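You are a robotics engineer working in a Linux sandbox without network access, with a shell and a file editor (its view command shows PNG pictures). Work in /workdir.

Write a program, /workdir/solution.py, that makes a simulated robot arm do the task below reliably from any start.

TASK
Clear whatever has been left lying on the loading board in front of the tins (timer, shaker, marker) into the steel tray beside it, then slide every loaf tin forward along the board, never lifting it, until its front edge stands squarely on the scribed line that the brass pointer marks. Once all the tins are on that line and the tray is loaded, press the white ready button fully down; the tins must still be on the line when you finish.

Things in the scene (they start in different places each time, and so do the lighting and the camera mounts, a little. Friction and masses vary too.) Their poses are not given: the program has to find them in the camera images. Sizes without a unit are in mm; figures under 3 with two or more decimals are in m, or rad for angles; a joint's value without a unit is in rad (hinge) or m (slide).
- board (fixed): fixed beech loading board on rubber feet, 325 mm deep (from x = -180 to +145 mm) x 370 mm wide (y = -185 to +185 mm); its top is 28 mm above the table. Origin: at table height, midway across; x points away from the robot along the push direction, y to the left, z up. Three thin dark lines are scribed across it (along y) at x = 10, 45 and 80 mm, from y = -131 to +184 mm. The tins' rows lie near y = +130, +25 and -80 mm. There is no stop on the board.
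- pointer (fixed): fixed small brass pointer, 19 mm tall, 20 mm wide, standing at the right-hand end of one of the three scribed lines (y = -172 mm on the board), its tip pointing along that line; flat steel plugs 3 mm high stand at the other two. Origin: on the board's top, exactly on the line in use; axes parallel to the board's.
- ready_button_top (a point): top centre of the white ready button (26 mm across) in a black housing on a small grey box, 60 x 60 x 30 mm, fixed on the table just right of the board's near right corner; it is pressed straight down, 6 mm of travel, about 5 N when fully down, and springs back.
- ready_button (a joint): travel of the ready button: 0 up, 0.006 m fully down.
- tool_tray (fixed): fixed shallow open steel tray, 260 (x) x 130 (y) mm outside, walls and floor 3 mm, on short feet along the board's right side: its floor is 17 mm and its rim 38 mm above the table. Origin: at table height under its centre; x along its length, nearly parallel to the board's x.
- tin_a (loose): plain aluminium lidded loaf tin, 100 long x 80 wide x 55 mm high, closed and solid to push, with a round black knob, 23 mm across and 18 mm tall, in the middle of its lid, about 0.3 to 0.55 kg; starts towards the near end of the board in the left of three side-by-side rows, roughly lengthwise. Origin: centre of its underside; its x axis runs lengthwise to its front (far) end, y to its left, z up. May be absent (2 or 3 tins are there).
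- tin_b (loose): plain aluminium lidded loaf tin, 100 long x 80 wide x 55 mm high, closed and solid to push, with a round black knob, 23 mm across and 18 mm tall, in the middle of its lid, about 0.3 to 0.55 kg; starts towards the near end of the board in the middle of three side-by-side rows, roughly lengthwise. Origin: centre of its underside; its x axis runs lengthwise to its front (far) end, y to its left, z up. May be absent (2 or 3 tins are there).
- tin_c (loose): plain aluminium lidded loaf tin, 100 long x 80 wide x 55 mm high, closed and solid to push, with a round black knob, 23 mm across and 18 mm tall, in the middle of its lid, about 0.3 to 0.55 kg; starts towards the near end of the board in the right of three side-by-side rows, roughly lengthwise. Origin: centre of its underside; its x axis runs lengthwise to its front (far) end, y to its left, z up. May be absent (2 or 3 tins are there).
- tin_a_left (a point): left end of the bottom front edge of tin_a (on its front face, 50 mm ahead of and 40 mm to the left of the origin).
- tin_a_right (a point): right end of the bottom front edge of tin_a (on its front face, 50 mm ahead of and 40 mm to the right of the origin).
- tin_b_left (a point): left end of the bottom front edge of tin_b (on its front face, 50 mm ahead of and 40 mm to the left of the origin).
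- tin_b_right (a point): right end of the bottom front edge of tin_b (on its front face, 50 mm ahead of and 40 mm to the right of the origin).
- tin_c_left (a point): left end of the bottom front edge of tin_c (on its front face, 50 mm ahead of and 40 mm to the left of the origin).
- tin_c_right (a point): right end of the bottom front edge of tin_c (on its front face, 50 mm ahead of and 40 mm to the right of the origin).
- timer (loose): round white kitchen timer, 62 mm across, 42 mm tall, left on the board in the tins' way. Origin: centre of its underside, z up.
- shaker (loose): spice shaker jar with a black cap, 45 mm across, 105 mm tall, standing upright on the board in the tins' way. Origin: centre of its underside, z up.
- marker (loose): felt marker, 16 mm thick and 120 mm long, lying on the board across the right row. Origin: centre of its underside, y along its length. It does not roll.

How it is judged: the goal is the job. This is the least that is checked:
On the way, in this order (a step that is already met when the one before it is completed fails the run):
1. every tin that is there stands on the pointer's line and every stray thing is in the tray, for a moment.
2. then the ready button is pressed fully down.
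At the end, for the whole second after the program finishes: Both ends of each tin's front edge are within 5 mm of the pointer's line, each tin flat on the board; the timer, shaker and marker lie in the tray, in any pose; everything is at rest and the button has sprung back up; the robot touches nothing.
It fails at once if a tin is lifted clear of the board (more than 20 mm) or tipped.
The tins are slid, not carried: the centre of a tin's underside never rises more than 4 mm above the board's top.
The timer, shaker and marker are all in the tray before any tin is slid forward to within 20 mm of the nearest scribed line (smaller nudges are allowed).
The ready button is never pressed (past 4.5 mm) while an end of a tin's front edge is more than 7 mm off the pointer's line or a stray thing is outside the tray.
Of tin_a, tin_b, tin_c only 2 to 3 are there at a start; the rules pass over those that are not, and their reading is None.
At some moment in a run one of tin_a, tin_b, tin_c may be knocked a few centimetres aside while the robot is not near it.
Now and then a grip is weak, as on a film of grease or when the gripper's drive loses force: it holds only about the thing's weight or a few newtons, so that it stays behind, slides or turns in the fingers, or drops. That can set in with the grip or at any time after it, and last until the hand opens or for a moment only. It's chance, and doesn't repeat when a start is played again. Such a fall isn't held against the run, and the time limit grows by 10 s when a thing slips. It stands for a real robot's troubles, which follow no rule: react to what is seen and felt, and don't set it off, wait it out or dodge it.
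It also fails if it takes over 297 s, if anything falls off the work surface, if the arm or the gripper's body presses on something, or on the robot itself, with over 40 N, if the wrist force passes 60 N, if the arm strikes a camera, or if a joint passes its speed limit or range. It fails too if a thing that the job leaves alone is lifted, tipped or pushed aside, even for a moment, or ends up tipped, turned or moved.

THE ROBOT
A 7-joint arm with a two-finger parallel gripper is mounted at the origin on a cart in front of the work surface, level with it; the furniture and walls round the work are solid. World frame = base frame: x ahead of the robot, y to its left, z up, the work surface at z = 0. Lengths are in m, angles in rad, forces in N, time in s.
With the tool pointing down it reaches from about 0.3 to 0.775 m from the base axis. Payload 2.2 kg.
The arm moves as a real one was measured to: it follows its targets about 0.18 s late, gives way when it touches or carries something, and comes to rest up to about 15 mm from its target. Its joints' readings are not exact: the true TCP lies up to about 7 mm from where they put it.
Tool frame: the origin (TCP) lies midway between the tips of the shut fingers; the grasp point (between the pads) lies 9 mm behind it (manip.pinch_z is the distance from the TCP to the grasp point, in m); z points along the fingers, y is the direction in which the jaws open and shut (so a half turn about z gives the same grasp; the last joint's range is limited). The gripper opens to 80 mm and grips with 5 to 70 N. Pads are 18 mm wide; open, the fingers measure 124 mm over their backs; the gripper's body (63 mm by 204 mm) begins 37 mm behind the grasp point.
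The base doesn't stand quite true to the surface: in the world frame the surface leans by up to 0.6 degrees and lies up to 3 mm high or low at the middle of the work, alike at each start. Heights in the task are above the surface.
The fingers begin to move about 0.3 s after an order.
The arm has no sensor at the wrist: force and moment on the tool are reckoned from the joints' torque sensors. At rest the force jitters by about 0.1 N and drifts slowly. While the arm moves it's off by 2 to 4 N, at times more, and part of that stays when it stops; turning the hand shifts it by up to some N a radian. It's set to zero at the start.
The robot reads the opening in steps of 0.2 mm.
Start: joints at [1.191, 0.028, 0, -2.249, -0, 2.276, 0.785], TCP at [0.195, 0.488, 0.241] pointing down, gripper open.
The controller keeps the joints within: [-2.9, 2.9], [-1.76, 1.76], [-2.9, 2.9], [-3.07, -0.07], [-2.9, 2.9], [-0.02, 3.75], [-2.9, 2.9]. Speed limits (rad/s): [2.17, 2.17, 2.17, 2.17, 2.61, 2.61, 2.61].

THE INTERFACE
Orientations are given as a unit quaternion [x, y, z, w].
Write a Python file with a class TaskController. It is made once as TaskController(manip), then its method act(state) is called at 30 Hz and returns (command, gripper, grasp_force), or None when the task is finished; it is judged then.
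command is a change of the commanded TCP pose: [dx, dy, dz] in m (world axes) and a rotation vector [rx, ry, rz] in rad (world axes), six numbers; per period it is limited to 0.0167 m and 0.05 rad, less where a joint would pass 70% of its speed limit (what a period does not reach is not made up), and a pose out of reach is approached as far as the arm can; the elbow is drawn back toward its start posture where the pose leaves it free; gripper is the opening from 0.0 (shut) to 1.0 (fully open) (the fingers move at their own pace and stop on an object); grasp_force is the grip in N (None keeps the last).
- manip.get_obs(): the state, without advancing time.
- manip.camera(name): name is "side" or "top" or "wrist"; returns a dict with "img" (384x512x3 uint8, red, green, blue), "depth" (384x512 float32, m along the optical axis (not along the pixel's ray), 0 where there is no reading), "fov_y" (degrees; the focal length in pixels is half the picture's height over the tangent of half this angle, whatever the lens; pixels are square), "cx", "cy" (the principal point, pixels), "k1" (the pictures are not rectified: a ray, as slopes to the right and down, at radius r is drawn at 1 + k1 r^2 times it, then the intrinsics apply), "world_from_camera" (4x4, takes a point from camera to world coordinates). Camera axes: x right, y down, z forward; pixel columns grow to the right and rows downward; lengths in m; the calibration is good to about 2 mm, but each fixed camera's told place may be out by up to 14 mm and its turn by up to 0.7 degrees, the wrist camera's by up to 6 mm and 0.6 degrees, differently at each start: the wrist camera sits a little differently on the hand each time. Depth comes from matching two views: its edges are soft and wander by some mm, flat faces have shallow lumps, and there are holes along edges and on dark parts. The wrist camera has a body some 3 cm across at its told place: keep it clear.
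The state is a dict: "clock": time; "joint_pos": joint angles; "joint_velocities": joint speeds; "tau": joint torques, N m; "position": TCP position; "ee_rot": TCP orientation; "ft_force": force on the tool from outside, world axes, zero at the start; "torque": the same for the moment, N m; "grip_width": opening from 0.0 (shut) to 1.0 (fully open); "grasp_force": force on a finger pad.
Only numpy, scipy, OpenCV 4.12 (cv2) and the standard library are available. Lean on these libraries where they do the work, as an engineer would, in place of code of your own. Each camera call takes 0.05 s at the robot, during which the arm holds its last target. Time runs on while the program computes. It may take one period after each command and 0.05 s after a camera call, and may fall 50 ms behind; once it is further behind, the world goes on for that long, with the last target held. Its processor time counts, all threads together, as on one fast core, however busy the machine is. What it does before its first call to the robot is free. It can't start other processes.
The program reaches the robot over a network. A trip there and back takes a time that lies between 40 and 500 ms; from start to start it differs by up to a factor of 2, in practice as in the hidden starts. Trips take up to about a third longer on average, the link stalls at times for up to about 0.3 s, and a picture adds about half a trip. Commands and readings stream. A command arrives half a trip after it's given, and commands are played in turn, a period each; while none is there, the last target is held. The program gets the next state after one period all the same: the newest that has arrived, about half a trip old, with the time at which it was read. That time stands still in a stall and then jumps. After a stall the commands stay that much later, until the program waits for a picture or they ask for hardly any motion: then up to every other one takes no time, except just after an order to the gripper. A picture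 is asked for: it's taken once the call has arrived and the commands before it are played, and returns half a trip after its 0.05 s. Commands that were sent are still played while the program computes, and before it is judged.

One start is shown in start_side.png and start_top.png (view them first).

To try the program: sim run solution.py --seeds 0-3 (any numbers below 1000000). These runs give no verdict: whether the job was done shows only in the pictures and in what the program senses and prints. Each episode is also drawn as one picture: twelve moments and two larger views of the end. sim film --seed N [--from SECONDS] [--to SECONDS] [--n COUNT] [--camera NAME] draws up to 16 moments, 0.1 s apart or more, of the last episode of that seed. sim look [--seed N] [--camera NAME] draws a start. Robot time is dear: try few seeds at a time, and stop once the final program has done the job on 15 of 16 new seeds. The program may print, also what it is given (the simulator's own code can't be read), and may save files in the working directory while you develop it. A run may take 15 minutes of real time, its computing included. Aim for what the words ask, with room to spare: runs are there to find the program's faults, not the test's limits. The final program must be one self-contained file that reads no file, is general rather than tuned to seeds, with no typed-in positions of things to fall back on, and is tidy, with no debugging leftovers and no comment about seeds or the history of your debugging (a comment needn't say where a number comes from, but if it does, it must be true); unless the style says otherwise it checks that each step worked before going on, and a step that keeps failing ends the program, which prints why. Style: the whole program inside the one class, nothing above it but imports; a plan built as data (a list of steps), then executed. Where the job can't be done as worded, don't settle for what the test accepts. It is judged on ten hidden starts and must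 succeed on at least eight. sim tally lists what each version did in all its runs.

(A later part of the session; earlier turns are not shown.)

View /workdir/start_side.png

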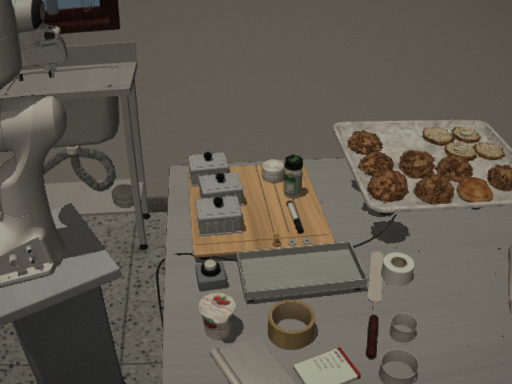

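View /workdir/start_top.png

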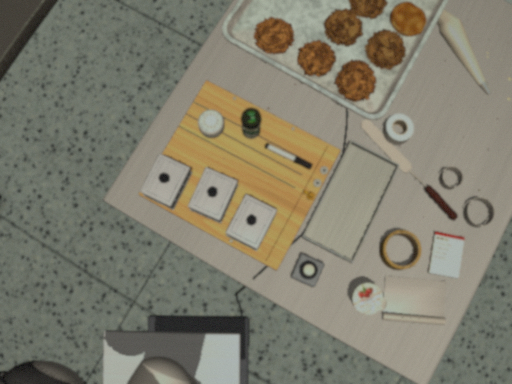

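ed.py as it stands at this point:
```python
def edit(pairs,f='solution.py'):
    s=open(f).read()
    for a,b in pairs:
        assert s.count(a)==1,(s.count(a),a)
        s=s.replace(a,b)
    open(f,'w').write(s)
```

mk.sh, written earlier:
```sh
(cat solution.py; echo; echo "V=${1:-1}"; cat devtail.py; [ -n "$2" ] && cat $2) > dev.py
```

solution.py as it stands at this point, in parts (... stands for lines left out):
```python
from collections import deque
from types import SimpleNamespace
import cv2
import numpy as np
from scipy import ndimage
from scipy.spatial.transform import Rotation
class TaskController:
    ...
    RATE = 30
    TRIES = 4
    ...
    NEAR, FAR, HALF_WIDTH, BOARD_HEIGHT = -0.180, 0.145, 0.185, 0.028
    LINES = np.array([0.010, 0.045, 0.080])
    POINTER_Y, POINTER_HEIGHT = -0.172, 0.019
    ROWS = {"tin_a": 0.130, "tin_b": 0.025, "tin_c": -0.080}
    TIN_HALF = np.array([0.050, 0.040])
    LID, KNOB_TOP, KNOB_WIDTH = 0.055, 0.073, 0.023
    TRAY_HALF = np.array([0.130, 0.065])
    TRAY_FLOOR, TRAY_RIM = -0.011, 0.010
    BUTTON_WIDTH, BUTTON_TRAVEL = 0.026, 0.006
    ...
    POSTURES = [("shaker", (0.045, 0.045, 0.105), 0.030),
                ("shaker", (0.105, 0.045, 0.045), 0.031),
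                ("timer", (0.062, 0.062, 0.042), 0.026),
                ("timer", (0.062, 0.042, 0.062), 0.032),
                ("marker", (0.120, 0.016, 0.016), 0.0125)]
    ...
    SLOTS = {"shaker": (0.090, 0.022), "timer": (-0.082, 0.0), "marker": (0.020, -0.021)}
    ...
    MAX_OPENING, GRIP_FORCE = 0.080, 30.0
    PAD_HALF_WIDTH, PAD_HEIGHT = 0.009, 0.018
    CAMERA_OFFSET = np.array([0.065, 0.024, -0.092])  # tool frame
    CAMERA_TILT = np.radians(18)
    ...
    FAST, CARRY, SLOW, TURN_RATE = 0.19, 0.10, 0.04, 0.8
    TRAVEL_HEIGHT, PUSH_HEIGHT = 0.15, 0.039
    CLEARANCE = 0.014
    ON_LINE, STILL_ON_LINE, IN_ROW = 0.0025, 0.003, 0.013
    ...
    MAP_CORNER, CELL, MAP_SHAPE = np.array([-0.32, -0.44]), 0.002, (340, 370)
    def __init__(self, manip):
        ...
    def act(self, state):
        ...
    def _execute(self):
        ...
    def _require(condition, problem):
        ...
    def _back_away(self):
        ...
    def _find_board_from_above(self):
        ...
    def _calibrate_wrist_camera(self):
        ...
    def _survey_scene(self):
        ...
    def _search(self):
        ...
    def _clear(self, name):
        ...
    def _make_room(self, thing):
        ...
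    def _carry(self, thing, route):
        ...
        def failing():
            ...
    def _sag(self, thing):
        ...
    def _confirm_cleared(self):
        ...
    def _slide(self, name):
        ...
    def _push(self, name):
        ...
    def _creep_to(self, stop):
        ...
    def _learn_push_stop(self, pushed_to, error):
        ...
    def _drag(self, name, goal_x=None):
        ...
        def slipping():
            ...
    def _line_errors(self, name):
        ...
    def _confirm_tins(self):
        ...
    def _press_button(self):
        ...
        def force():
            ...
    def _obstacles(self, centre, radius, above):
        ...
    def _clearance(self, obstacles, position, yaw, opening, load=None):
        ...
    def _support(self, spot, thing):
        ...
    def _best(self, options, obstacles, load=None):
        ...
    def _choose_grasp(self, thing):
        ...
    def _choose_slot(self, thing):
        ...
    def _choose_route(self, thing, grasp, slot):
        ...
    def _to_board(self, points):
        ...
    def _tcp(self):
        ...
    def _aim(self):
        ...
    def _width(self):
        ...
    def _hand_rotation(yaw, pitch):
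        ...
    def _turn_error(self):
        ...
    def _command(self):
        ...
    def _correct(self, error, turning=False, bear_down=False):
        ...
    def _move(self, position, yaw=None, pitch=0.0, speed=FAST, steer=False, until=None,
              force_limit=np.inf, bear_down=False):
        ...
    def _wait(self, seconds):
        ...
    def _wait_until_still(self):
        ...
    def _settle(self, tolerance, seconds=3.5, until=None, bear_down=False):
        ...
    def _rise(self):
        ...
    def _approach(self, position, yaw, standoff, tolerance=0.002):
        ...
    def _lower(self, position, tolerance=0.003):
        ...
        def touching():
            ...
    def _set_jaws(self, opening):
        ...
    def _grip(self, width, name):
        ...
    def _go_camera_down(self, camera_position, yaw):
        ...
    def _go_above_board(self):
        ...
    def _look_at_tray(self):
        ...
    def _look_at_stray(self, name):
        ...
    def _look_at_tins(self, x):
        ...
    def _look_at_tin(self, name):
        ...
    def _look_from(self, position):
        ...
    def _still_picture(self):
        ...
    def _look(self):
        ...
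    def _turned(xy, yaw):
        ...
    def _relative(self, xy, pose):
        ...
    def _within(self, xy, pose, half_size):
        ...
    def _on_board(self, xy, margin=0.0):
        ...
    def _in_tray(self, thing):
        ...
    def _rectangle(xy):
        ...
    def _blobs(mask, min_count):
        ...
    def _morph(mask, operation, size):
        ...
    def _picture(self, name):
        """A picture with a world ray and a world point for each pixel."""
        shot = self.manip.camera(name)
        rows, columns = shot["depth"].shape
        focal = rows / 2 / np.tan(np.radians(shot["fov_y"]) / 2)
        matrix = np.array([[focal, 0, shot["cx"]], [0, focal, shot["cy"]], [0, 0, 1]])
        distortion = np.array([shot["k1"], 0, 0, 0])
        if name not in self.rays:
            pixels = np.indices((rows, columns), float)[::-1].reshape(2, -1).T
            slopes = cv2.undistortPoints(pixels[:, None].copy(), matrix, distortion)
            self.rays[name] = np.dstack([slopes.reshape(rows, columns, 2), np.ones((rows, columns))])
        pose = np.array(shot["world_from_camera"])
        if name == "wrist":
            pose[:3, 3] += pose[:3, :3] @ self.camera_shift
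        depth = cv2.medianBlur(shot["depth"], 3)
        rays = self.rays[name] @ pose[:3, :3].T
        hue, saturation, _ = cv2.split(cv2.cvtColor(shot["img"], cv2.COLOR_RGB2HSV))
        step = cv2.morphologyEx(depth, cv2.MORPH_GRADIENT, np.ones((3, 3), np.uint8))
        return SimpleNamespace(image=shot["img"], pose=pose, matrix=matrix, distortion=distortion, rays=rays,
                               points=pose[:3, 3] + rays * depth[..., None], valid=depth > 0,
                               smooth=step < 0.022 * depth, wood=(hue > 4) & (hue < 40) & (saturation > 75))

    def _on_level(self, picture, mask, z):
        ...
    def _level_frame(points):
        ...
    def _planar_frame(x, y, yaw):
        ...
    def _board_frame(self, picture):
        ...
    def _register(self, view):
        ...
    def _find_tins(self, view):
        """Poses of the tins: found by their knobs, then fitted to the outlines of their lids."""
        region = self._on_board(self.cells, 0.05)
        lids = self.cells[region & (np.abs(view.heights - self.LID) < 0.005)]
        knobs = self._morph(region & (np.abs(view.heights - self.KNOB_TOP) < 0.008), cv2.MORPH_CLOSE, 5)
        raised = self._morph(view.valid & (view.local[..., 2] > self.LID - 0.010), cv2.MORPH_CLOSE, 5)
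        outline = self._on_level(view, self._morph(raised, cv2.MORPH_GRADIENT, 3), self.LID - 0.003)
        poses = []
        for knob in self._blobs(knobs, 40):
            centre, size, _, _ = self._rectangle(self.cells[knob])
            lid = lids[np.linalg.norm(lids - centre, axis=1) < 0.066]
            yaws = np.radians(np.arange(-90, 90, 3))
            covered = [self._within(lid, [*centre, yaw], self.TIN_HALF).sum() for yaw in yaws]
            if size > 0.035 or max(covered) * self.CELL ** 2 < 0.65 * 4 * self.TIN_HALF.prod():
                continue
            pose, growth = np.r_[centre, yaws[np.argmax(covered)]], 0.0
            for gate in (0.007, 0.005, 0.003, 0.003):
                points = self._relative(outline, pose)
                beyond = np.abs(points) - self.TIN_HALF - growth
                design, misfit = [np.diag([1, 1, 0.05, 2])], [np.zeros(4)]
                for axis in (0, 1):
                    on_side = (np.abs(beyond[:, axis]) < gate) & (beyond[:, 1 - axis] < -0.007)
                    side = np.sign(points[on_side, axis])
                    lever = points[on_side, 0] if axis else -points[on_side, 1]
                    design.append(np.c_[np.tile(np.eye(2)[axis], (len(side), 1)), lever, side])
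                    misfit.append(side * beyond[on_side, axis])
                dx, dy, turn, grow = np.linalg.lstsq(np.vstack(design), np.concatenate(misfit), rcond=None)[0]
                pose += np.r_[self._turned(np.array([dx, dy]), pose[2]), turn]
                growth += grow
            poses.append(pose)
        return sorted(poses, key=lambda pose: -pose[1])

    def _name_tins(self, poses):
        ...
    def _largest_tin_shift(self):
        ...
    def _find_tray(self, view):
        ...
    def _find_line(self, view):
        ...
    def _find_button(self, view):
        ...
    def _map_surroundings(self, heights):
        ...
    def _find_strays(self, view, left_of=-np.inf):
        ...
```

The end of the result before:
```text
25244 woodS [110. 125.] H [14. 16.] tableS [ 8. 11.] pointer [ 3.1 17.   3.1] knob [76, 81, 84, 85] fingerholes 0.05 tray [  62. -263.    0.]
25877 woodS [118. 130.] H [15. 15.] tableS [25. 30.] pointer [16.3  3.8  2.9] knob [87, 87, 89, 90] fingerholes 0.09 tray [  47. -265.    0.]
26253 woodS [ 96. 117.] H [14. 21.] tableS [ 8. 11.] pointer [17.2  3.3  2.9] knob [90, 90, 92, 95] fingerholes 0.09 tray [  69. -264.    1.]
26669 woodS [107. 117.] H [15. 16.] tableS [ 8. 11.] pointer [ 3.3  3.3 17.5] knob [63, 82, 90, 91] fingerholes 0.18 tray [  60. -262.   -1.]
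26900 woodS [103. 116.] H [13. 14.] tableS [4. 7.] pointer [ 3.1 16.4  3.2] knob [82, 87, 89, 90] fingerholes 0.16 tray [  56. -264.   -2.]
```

```bash
cd /workdir; python3 - <<'E'
from ed import edit
edit([("self._blobs(knobs, 40)","self._blobs(knobs, 25)"),("saturation > 75","saturation > 65")])
E
cat > injA.py <<'E'
_Dev=TaskController
class TaskController(_Dev):
    done=set()
    def _carry(s,thing,route):
        if thing.name=='shaker' and 'sh' not in s.done:
            s.done.add('sh'); s.p('INJECT topple')
            yield from s._move(route[0][0]+[0,0,.03],speed=.05)
            yield from s._move(np.array([-0.01,0.04,0.095]),0.5,speed=.08)
            yield from s._move(np.array([-0.01,0.04,0.075]),0.5,0.7,speed=.08)
            yield from s._wait(.5)
            yield from s._set_jaws(.08)
            yield from s._move(np.array([-0.01,0.04,0.15]),0.5,0,speed=.08)
            s.strays['shaker']=np.array([-0.01,0.04]); raise RuntimeError('injected')
        yield from super()._carry(thing,route)
    def _choose_grasp(s,t):
        r=super()._choose_grasp(t)
        if t.name=='marker' and 'm' not in s.done: s.done.add('m'); r.gap=.005; t.centre=t.centre; s.p('INJECT cramped')
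        return r
E
cat > injB.py <<'E'
_Dev=TaskController
class TaskController(_Dev):
    done=set(); cur=None
    def _carry(s,thing,route):
        s.cur=thing.name
        try: yield from super()._carry(thing,route)
        finally: s.cur=None
    def act(s,st):
        if s.cur and s.cur not in s.done and s._aim()[1]<{'shaker':-.06,'timer':-.175,'marker':-.165}[s.cur]:
            s.done.add(s.cur); s.opening=.08; s.p('INJECT drop',s.cur)
        return super().act(st)
E
cat > injC.py <<'E'
_Dev=TaskController
class TaskController(_Dev):
    done=set()
    def _confirm_tins(s):
        yield from super()._confirm_tins()
        if 'k' not in s.done:
            s.done.add('k'); n=list(s.tins)[-1]; keep=dict(s.tins); s.p('INJECT shift',n)
            yield from s._look_from([*s.tins[n][:2],.18]); x,y,a=s.tins[n]; s.opening=.05
            yield from s._approach([x,y,.059],a,.026); yield from s._grip(.023,n); s.trim[2]-=.004
            yield from s._move(s._tcp()+[.05,-.005,0],0.,speed=.03,steer=True,bear_down=True)
            yield from s._move(s._aim()+[.005,0.005,0],0.35,speed=.03,steer=True,bear_down=True); yield from s._wait(1)
            yield from s._set_jaws(.055); yield from s._rise(); s.tins=keep
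    def _set_jaws(s,o):
        if o==.055 and s.state['grasp_force']>5:
            p=s._picture('wrist'); z=s._to_board(p.points)[...,2]; zb=np.median(z[p.valid&p.wood&(abs(z)<.01)]); s.p('lid above board while dragging',round(1e3*(np.median(z[p.valid&(abs(z-.055)<.006)])-zb),1))
        yield from super()._set_jaws(o)
E
for t in A:0 B:6 C:7; do sh mk.sh 1 inj${t%:*}.py; sim run dev.py --seeds ${t#*:} | grep -v -e settle -e ' sag '; done
```

```text
seed 0: ran (246.9 s, 1.36 s of it while the program computed)
  peaks (forces smoothed over 0.04 s; joint_speed as a share of its limit): {'wrist_N': 18.89, 'joint_speed': 0.72}
  printed:
      1.4 shift(tool) [ 4.2 -1.8  1.2]
      7.1 look 4 dF [-0.4  0.2  0.1] [-0.    0.   -0.16] tins [[-113.7, 135.0, 2.0], [-102.7, -79.5, -0.4]]
      9.7 look 5 dF [-2.2  6.8 -0. ] [ 0.52 -0.13  0.67] tins []
      9.7 strays [('shaker', [92.0, 125.0], 105.7, 49, 6), ('timer', [62.0, 23.0], 42.8, 0, 8), ('marker', [97.0, -72.0], 14.6, 80, 7)]
    Line at 45 mm; tin_a, tin_c, shaker, timer, marker found.
      12.6 look 6 dF [4.5 0.9 1.4] [ 0.34 -0.59 -0.12] tins []
      12.6 strays [('shaker', [95.0, 125.0], 105.8, 14, 3), ('timer', [64.0, 24.0], 42.8, 45, 4), ('marker', [101.0, -51.0], 15.0, 77, 24)]
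      12.6 grasp [ 95. 125.  76.] 0 77 gap 28
      12.6 slot [ 147. -245.   65.] -2 73 gap 15
      12.6 route [[95.0, 125.0, 99.0], [0.0, 125.0, 99.0], [0.0, -245.0, 99.0], [147.0, -245.0, 99.0]] 0.33
      18.9 INJECT topple
    25 s: clear the shaker, try 1: injected
      27.3 look 7 dF [-0.   1.3  1. ] [0.08 0.14 0.01] tins [[-113.5, 134.9, 2.3]]
      27.3 strays [('timer', [67.0, 19.0], 43.0, -63, 6), ('shaker', [-12.0, 32.0], 45.7, 28, 1), ('marker', [92.0, -90.0], 15.0, 79, 5)]
      27.3 grasp [-12.  32.  15.] 28 77 gap 5
      27.3 DRAG tin_c [-102.7  -79.5   -0.4]
      29.0 look 8 dF [-2.   1.8  0.6] [-0.03  0.13  0.17] tins [[-103.0, -80.8, -0.1]]
      46.1 look 9 dF [ 2.  -2.  -0.5] [ 0.01 -0.12 -0.15] tins [[-130.2, -89.8, -0.2]]
      46.1 strays [('shaker', [-13.0, 32.0], 45.6, 28, 1), ('timer', [61.0, 18.0], 43.0, -90, 14)]
      46.1 grasp [-13.  32.  15.] 28 77 gap 17
      46.1 slot [ 117. -258.    4.] -2 57 gap 14
      46.1 route [[-13.0, 32.0, 73.0], [117.0, -258.0, 73.0]] 0.09
      68.4 look 11 dF [-0.1 -0.2  0. ] [ 0.   -0.04  0.14] tins []
      68.4 strays [('shaker', [115.0, -260.0], 34.5, 0, 2), ('marker', [94.0, -88.0], 14.7, 77, 4)]
      70.6 look 12 dF [3.5 1.7 1.5] [ 0.33 -0.43 -0.18] tins []
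      70.6 strays [('timer', [71.0, 17.0], 42.9, -90, 4), ('marker', [94.0, -82.0], 15.0, 78, 3)]
      70.6 grasp [71. 17. 17.] 0 80 gap 15
      70.6 slot [ -25. -262.    6.] -2 74 gap 14
      70.6 route [[71.0, 17.0, 40.0], [-20.0, 17.0, 40.0], [-20.0, -262.0, 40.0], [-25.0, -262.0, 40.0]] 0.33
      94.2 look 16 dF [0.  0.4 0.1] [-0.    0.02 -0.12] tins []
      94.2 strays [('timer', [-24.0, -265.0], 31.8, 0, 8), ('shaker', [116.0, -260.0], 34.6, 0, 1), ('marker', [94.0, -89.0], 15.0, 77, 5)]
      96.2 look 17 dF [2.2 1.8 0.6] [ 0.15 -0.33 -0.09] tins []
      96.2 strays [('timer', [-28.0, -247.0], 31.6, 0, 24), ('marker', [95.0, -83.0], 14.7, 80, 3)]
      96.2 grasp [ 71. -79.   2.] 80 80 gap 15
      96.2 INJECT cramped
      112.1 look 18 dF [-0.1 -0.4  0.4] [-0.05  0.08  0.1 ] tins []
      112.1 strays [('timer', [-27.0, -250.0], 31.5, 14, 17), ('marker', [70.0, -82.0], 14.8, 81, 2)]
      112.1 grasp [ 70. -82.   2.] 81 48 gap 18
      112.1 slot [  75. -307.   18.] -2 28 gap 4
      112.1 route [[70.0, -82.0, 62.0], [75.0, -307.0, 62.0]] 0.72
      131.1 look 20 dF [-0.1 -0.4 -0. ] [-0.   -0.    0.16] tins []
      131.1 strays [('timer', [-24.0, -265.0], 31.7, 0, 8), ('shaker', [115.0, -259.0], 34.6, -2, 1), ('marker', [78.0, -309.0], 3.8, 0, 3)]
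      133.8 look 21 dF [ 2.1 -7.6 -0.1] [-0.58  0.19 -0.69] tins [[-172.2, 106.5, 4.5], [-131.4, -90.9, -1.4]]
      133.8 strays []
      136.4 look 22 dF [ 2.5 14.5  5.1] [ 1.25 -0.55  0.81] tins [[-173.7, 106.2, 3.5], [-132.8, -90.2, -0.1]]
      136.4 DRAG tin_a [-173.7  106.2    3.5]
      137.8 look 23 dF [ 0.  -0.9 -0.7] [ 0.15 -0.02 -0.07] tins [[-173.5, 107.8, 4.1]]
      156.7 look 24 dF [0.4 2.  0.5] [ 0.04 -0.01 -0.07] tins [[-129.7, 128.2, 0.4], [-132.7, -90.3, 0.3]]
      169.8 look 25 dF [-0.3 -2.5 -1.6] [-0.18 -0.04  0.03] tins [[-14.7, 131.3, -0.0]]
      169.8 after push err -9.7 contact offset 112.0
      180.5 look 26 dF [-0.1 -0.1  0. ] [ 0.    0.   -0.01] tins [[-5.3, 131.7, -0.2]]
      180.5 after push err -0.3 contact offset 111.8
      181.9 look 27 dF [0.3 2.7 1.5] [0.17 0.04 0.11] tins [[-6.6, 131.1, 0.1], [-133.0, -90.2, -0.3]]
      195.9 look 28 dF [-0.7 -2.7 -1.4] [-0.17 -0.01 -0.12] tins [[-5.3, 131.7, 0.1], [-2.2, -78.4, 0.4]]
      195.9 after push err 2.8 contact offset 114.0
      195.9 DRAG tin_c [ -2.2 -78.4   0.4]
      197.5 look 29 dF [-1.5 -2.5 -1.4] [-0.39  0.1  -0.04] tins [[-2.7, -80.7, 0.4]]
      214.2 look 30 dF [1.7 2.4 1.3] [ 0.37 -0.11  0.04] tins [[-5.2, 131.6, -0.1], [-2.1, -81.0, 0.2]]
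      214.2 DRAG tin_c [ -2.1 -81.    0.2]
      215.7 look 31 dF [-1.7 -2.4 -1.3] [-0.38  0.12 -0.03] tins [[-2.4, -83.3, 0.1]]
      233.0 look 32 dF [1.8 2.3 1.4] [ 0.39 -0.12  0.03] tins [[-5.2, 131.7, 0.5], [-2.7, -86.0, -0.2]]
      233.8 look 33 dF [-0.1  0.1 -0. ] [-0.   -0.   -0.02] tins [[-5.0, 131.8, 0.3], [-2.9, -86.0, -0.4]]
    Front edges from the line, mm: {'tin_a': [-0.2, 0.2], 'tin_c': [2.4, 1.9]}
      236.2 look 34 dF [ 0. -3. -1.] [-0.36  0.37 -0.24] tins []
      239.4 top shift 3.2
    Button pressed 6.0 mm down with 16 N.
      244.8 look 36 dF [-0.2  3.2  1.1] [ 0.36 -0.35  0.28] tins [[-5.1, 131.9, -0.4], [-3.0, -86.3, -0.0]]
    Front edges from the line, mm: {'tin_a': [0.2, -0.4], 'tin_c': [2.1, 2.0]}
    Finished after 245 s.
    dump 26900
seed 0 drawn, picture: /workdir/pics/film_15_0.png
1 run
seed 6: ran (180.07 s, 0.72 s of it while the program computed)
  peaks (forces smoothed over 0.04 s; joint_speed as a share of its limit): {'wrist_N': 17.2, 'joint_speed': 0.6}
  printed:
      1.4 shift(tool) [ 0.9 -1.5  3.5]
      7.0 look 4 dF [-0.1  0.   0.1] [0.  0.  0.1] tins [[-112.1, 26.0, -0.7], [-97.5, -79.4, 6.5]]
      9.6 look 5 dF [-4.5  6.1 -1.4] [0.34 0.2  0.56] tins []
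      9.6 strays [('shaker', [93.0, 14.0], 105.7, 0, 5), ('timer', [59.0, 123.0], 42.7, -90, 9), ('marker', [94.0, -80.0], 14.4, -81, 5)]
    Line at 45 mm; tin_b, tin_c, shaker, timer, marker found.
      11.7 look 6 dF [4.  1.3 2.8] [ 0.17 -0.49 -0.04] tins []
      11.7 strays [('shaker', [95.0, 13.0], 105.6, 0, 3), ('timer', [63.0, 122.0], 42.8, 0, 6), ('marker', [94.0, -85.0], 15.0, -82, 3)]
      11.7 grasp [95. 13. 76.] 0 77 gap 28
      11.7 slot [ 136. -239.   65.] 0 73 gap 15
      11.7 route [[95.0, 13.0, 99.0], [0.0, 13.0, 99.0], [0.0, -239.0, 99.0], [136.0, -239.0, 99.0]] 0.23
      21.5 INJECT drop shaker
    26 s: clear the shaker, try 1: the shaker slipped in the grip
      27.4 look 9 dF [2.2 2.  1.7] [ 0.07 -0.27  0.11] tins [[-96.6, -81.6, 5.2]]
      27.4 strays [('shaker', [0.0, -122.0], 105.6, -90, 1), ('marker', [94.0, -85.0], 14.8, -83, 3)]
      27.4 grasp [   0. -122.   76.] 0 77 gap 35
      27.4 slot [ 136. -239.   65.] 0 73 gap 15
      27.4 route [[0.0, -122.0, 99.0], [0.0, -122.0, 99.0], [0.0, -239.0, 99.0], [136.0, -239.0, 99.0]] 0.05
      47.3 look 13 dF [0.1 0.5 0. ] [-0.05 -0.06  0.1 ] tins []
      47.3 strays [('shaker', [131.0, -241.0], 94.6, 45, 3), ('marker', [95.0, -90.0], 14.9, -82, 3)]
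      50.1 look 14 dF [4.3 2.8 3.7] [ 0.48 -0.54 -0.08] tins []
      50.1 strays [('timer', [61.0, 124.0], 42.8, 0, 6)]
      50.1 grasp [ 61. 124.  17.] 0 80 gap 44
      50.1 slot [ -36. -261.    6.] 0 74 gap 13
      50.1 route [[61.0, 124.0, 50.0], [60.0, 124.0, 50.0], [60.0, -261.0, 50.0], [-36.0, -261.0, 50.0]] 0.44
      60.7 INJECT drop timer
    66 s: clear the timer, try 1: the timer slipped in the grip
      67.8 look 17 dF [ 0.5 -0.3 -0.7] [-0.05 -0.02 -0.24] tins []
      67.8 strays [('shaker', [132.0, -238.0], 94.8, 63, 4), ('timer', [109.0, -291.0], 50.3, -9, 3)]
      70.4 look 18 dF [ 3.5 -6.7  2.2] [-0.35 -0.14 -0.47] tins [[-130.1, 83.5, -1.0], [-97.2, -79.6, 6.2]]
      70.4 strays [('marker', [95.0, -82.0], 14.1, -81, 5)]
      73.1 look 19 dF [-0.1  0.  -0. ] [ 0.01  0.05 -0.06] tins []
      73.1 strays [('shaker', [129.0, -242.0], 94.7, 22, 3), ('timer', [106.0, -291.0], 49.8, -6, 2), ('marker', [95.0, -85.0], 14.5, -83, 3)]
      75.0 look 20 dF [2.3 2.6 1.6] [ 0.14 -0.35  0.05] tins []
      75.0 strays [('marker', [94.0, -86.0], 14.8, -81, 3)]
      75.0 grasp [ 71. -90.   2.] -81 80 gap 16
      75.0 slot [   6. -268.   -6.] 0 28 gap 15
      75.0 route [[71.0, -90.0, 38.0], [6.0, -268.0, 38.0]] 0.08
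      86.7 INJECT drop marker
    91 s: clear the marker, try 1: the marker slipped in the grip
      92.9 look 22 dF [-0.1  0.9 -0.1] [-0.01 -0.11  0.22] tins []
      92.9 strays [('timer', [92.0, -289.0], 49.9, -90, 13), ('marker', [8.0, -256.0], 3.6, 1, 2)]
      95.8 look 23 dF [ 4.2 -8.   1.7] [-0.38 -0.1  -0.81] tins [[-130.1, 83.8, -0.3], [-97.5, -79.2, 6.7]]
      95.8 strays []
      98.4 look 24 dF [ 0.1 -0.1 -0. ] [-0.02  0.01 -0.02] tins []
      98.4 strays [('shaker', [131.0, -240.0], 94.6, 0, 5), ('timer', [106.0, -290.0], 49.8, -6, 2), ('marker', [9.0, -258.0], 3.1, 2, 2)]
      101.2 look 25 dF [ 4.  -7.   1.6] [-0.36 -0.18 -0.59] tins [[-130.0, 84.1, -0.6], [-97.3, -79.4, 6.5]]
      101.2 strays []
      103.9 look 26 dF [ 0.1 13.3  4.8] [ 1.03 -0.21  0.75] tins [[-132.5, 83.7, -0.8], [-99.0, -79.2, 5.0]]
      103.9 DRAG tin_b [-132.5   83.7   -0.8]
      105.3 look 27 dF [ 0.  -1.2 -0.8] [ 0.03 -0.1   0.  ] tins [[-131.5, 84.9, -0.9]]
      122.9 look 28 dF [0.4 2.  0.8] [ 0.09  0.06 -0.04] tins [[-131.4, 13.9, -1.3], [-99.1, -79.1, 5.6]]
      138.0 look 29 dF [-0.4 -2.1 -1.4] [-0.12 -0.03 -0.01] tins [[-14.2, 23.2, 0.5]]
      138.0 after push err -9.2 contact offset 112.5
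      150.1 look 30 dF [-0.  -0.1  0. ] [-0.   -0.01 -0.  ] tins [[-5.6, 23.4, -0.1]]
      150.1 after push err -0.6 contact offset 111.9
      151.3 look 31 dF [0.5 1.7 0.9] [0.1  0.01 0.06] tins [[-6.7, 23.5, -0.3], [-98.9, -79.2, 5.1]]
      166.8 look 32 dF [-0.6 -1.6 -0.9] [-0.11  0.   -0.09] tins [[-5.5, 23.3, 0.0], [-4.3, -78.9, 0.2]]
      166.8 after push err 0.7 contact offset 112.4
      167.6 look 33 dF [ 0.  -0.1 -0. ] [0.   0.   0.01] tins [[-5.3, 23.3, 0.3], [-4.2, -79.3, 0.2]]
    Front edges from the line, mm: {'tin_b': [-0.6, -0.1], 'tin_c': [0.7, 1.0]}
      169.9 look 34 dF [ 0.  -1.3 -3.3] [-0.51  0.37  0.21] tins []
      172.9 top shift 1.0
    Button pressed 6.6 mm down with 16 N.
      178.1 look 36 dF [-0.2  1.4  3.3] [ 0.5  -0.36 -0.2 ] tins [[-5.2, 23.5, 0.1], [-4.1, -79.1, 0.3]]
    Front edges from the line, mm: {'tin_b': [-0.3, -0.1], 'tin_c': [0.7, 1.1]}
    Finished after 178 s.
    dump 24411
seed 6 drawn, picture: /workdir/pics/film_16_6.png
1 run
seed 7: ran (207.35 s, 0.92 s of it while the program computed)
  peaks (forces smoothed over 0.04 s; joint_speed as a share of its limit): {'wrist_N': 14.43, 'joint_speed': 0.62}
  printed:
      1.5 shift(tool) [0.9 2.4 0.6]
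      6.8 look 4 dF [-0.7  0.4  0.1] [ 0.   -0.    0.05] tins [[-112.2, 133.9, 0.9], [-110.3, 21.6, -2.8], [-103.2, -82.8, -5.0]]
      9.4 look 5 dF [-8.3  5.3 -3.1] [0.15 0.71 0.5 ] tins []
      9.4 strays [('shaker', [71.0, 25.0], 105.5, 27, 6), ('timer', [89.0, 112.0], 42.5, 0, 6), ('marker', [48.0, -59.0], 14.2, -81, 11)]
    Line at 80 mm; tin_a, tin_b, tin_c, shaker, timer, marker found.
      11.4 look 6 dF [4.5 1.6 4.5] [ 0.29 -0.47  0.18] tins []
      11.4 strays [('shaker', [74.0, 26.0], 105.6, -90, 1), ('timer', [93.0, 111.0], 42.7, -45, 5), ('marker', [50.0, -77.0], 14.7, -78, 3)]
      11.4 grasp [74. 26. 76.] 0 77 gap 32
      11.4 slot [ 149. -239.   65.] 0 73 gap 15
      11.4 route [[74.0, 26.0, 99.0], [0.0, 26.0, 99.0], [0.0, -239.0, 99.0], [149.0, -239.0, 99.0]] 0.34
      30.6 look 10 dF [ 0.1 -0.2  0.1] [-0.02 -0.03  0.06] tins []
      30.6 strays [('shaker', [145.0, -241.0], 94.5, 30, 4), ('marker', [52.0, -86.0], 14.8, -80, 6)]
      33.2 look 11 dF [5.1 2.6 5. ] [ 0.46 -0.54  0.2 ] tins []
      33.2 strays [('timer', [91.0, 114.0], 42.8, 0, 6), ('marker', [45.0, -47.0], 14.6, -78, 22)]
      33.2 grasp [ 91. 114.  17.] 0 80 gap 22
      33.2 slot [ -23. -261.    6.] 0 74 gap 13
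      33.2 route [[91.0, 114.0, 50.0], [-23.0, -261.0, 50.0]] 0.36
      50.5 look 13 dF [-0.   0.   0.1] [ 0.02 -0.02 -0.04] tins []
      50.5 strays [('shaker', [145.0, -241.0], 94.4, 39, 3), ('timer', [-20.0, -269.0], 31.7, -45, 7), ('marker', [52.0, -88.0], 15.0, -79, 7)]
      52.3 look 14 dF [2.6 4.3 3.1] [ 0.28 -0.31  0.38] tins []
      52.3 strays [('marker', [50.0, -77.0], 14.9, -79, 2)]
      52.3 grasp [ 66. -74.   2.] -79 80 gap 17
      52.3 slot [  79. -282.   -6.] 0 28 gap 8
      52.3 route [[66.0, -74.0, 48.0], [40.0, -74.0, 48.0], [40.0, -282.0, 48.0], [79.0, -282.0, 48.0]] 0.64
      72.1 look 18 dF [ 0.1  0.1 -0.1] [-0.01  0.04  0.01] tins []
      72.1 strays [('shaker', [145.0, -241.0], 94.5, 27, 4), ('timer', [-20.0, -268.0], 31.7, 0, 6), ('marker', [79.0, -287.0], 3.5, 0, 2)]
      74.6 look 19 dF [ 7.8 -6.   3.3] [-0.24 -0.67 -0.49] tins [[-112.0, 133.6, -0.2], [-130.0, -7.2, -0.4], [-103.7, -90.2, 1.6]]
      74.6 strays []
      77.2 look 20 dF [-3.8 13.2  4. ] [0.91 0.31 0.73] tins [[-112.6, 132.9, -0.3], [-131.3, -8.2, -1.9], [-105.8, -90.0, 1.8]]
      90.4 look 21 dF [ 0.3 -2.4 -1.1] [-0.05 -0.07  0.06] tins [[22.4, 133.8, -0.2]]
      90.4 after push err -7.6 contact offset 114.7
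      100.6 look 22 dF [-0.  0. -0.] [0.01 0.01 0.03] tins [[26.1, 133.4, 0.2]]
      100.6 after push err -3.9 contact offset 111.4
      110.8 look 23 dF [-0.1  0.1  0. ] [-0.01 -0.01 -0.01] tins [[28.5, 133.5, -0.9]]
      110.8 after push err -1.5 contact offset 110.7
      112.4 look 24 dF [0.  3.4 1.3] [0.22 0.05 0.06] tins [[-131.7, -7.3, -3.1], [-106.4, -89.6, 1.1]]
      112.4 DRAG tin_b [-131.7   -7.3   -3.1]
      113.6 look 25 dF [ 0.  -0.6 -1.6] [-0.18  0.07 -0.26] tins [[-131.8, -9.5, -2.1], [-106.0, -91.5, 1.9]]
      124.8 lid above board while dragging 54.4
      127.9 look 27 dF [-0.1  0.4  1.7] [ 0.16 -0.07  0.3 ] tins [[-130.0, 25.0, 1.7], [-106.3, -89.9, 1.7]]
      143.6 look 28 dF [-0.1 -3.4 -1.3] [-0.21 -0.05 -0.04] tins [[28.6, 133.5, -0.3], [31.2, 25.8, 0.4]]
      143.6 after push err 1.2 contact offset 111.5
      144.9 look 29 dF [0.1 2.8 1. ] [0.19 0.05 0.03] tins [[-105.7, -89.6, 1.3]]
      158.5 look 30 dF [-0.5 -2.6 -1. ] [-0.19 -0.03 -0.12] tins [[28.6, 133.7, -0.3], [31.2, 25.7, 0.2], [31.6, -78.2, 0.0]]
      158.5 after push err 1.6 contact offset 112.7
      159.3 look 31 dF [-0. -0. -0.] [-0.01 -0.01 -0.01] tins [[28.9, 133.6, -0.5], [31.6, 25.8, 0.5], [31.8, -78.3, -0.7]]
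    Front edges from the line, mm: {'tin_a': [-0.8, -1.5], 'tin_b': [1.2, 1.9], 'tin_c': [2.3, 1.3]}
      159.3 INJECT shift tin_c
      160.7 look 32 dF [-1.2 -1.7 -2.8] [-0.33  0.12  0.1 ] tins [[31.5, -80.9, -0.1]]
      172.1 lid above board while dragging 54.7
      176.1 look 34 dF [-0.   0.2 -2.1] [-0.07  0.29 -0.29] tins []
      179.1 top shift 10.8
    Button pressed 7.0 mm down with 13 N.
      184.5 look 36 dF [1.2 1.7 4.8] [ 0.41 -0.41  0.32] tins [[28.6, 133.7, -0.5], [31.2, 25.9, 0.7], [88.9, -83.8, 20.2]]
    184 s: tin_c is off the line
      185.4 look 37 dF [ 0.3 -0.6 -0.2] [-0.05 -0.01 -0.04] tins [[29.0, 133.4, -0.8], [31.2, 25.5, -0.0], [89.0, -84.0, 20.5]]
      185.4 DRAG tin_c [ 89.  -84.   20.5]
      187.0 look 38 dF [-1.4 -2.2 -3.2] [-0.39  0.11 -0.09] tins [[32.3, 22.3, 0.0], [89.7, -86.6, 20.3]]
      201.2 lid above board while dragging 54.9
      204.8 look 40 dF [1.2 2.5 3.4] [ 0.42 -0.11  0.04] tins [[28.9, 133.7, -0.7], [31.4, 25.8, 0.5], [28.2, -81.8, 0.1]]
      205.6 look 41 dF [-0.  -0.1 -0. ] [ 0.    0.01 -0.02] tins [[28.6, 133.8, -0.5], [31.5, 26.0, 0.3], [28.3, -82.0, 0.6]]
    Front edges from the line, mm: {'tin_a': [-1.0, -1.7], 'tin_b': [1.3, 1.7], 'tin_c': [-2.1, -1.3]}
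    Finished after 206 s.
    dump 25807
seed 7 drawn, picture: /workdir/pics/film_17_7.png
1 run
```

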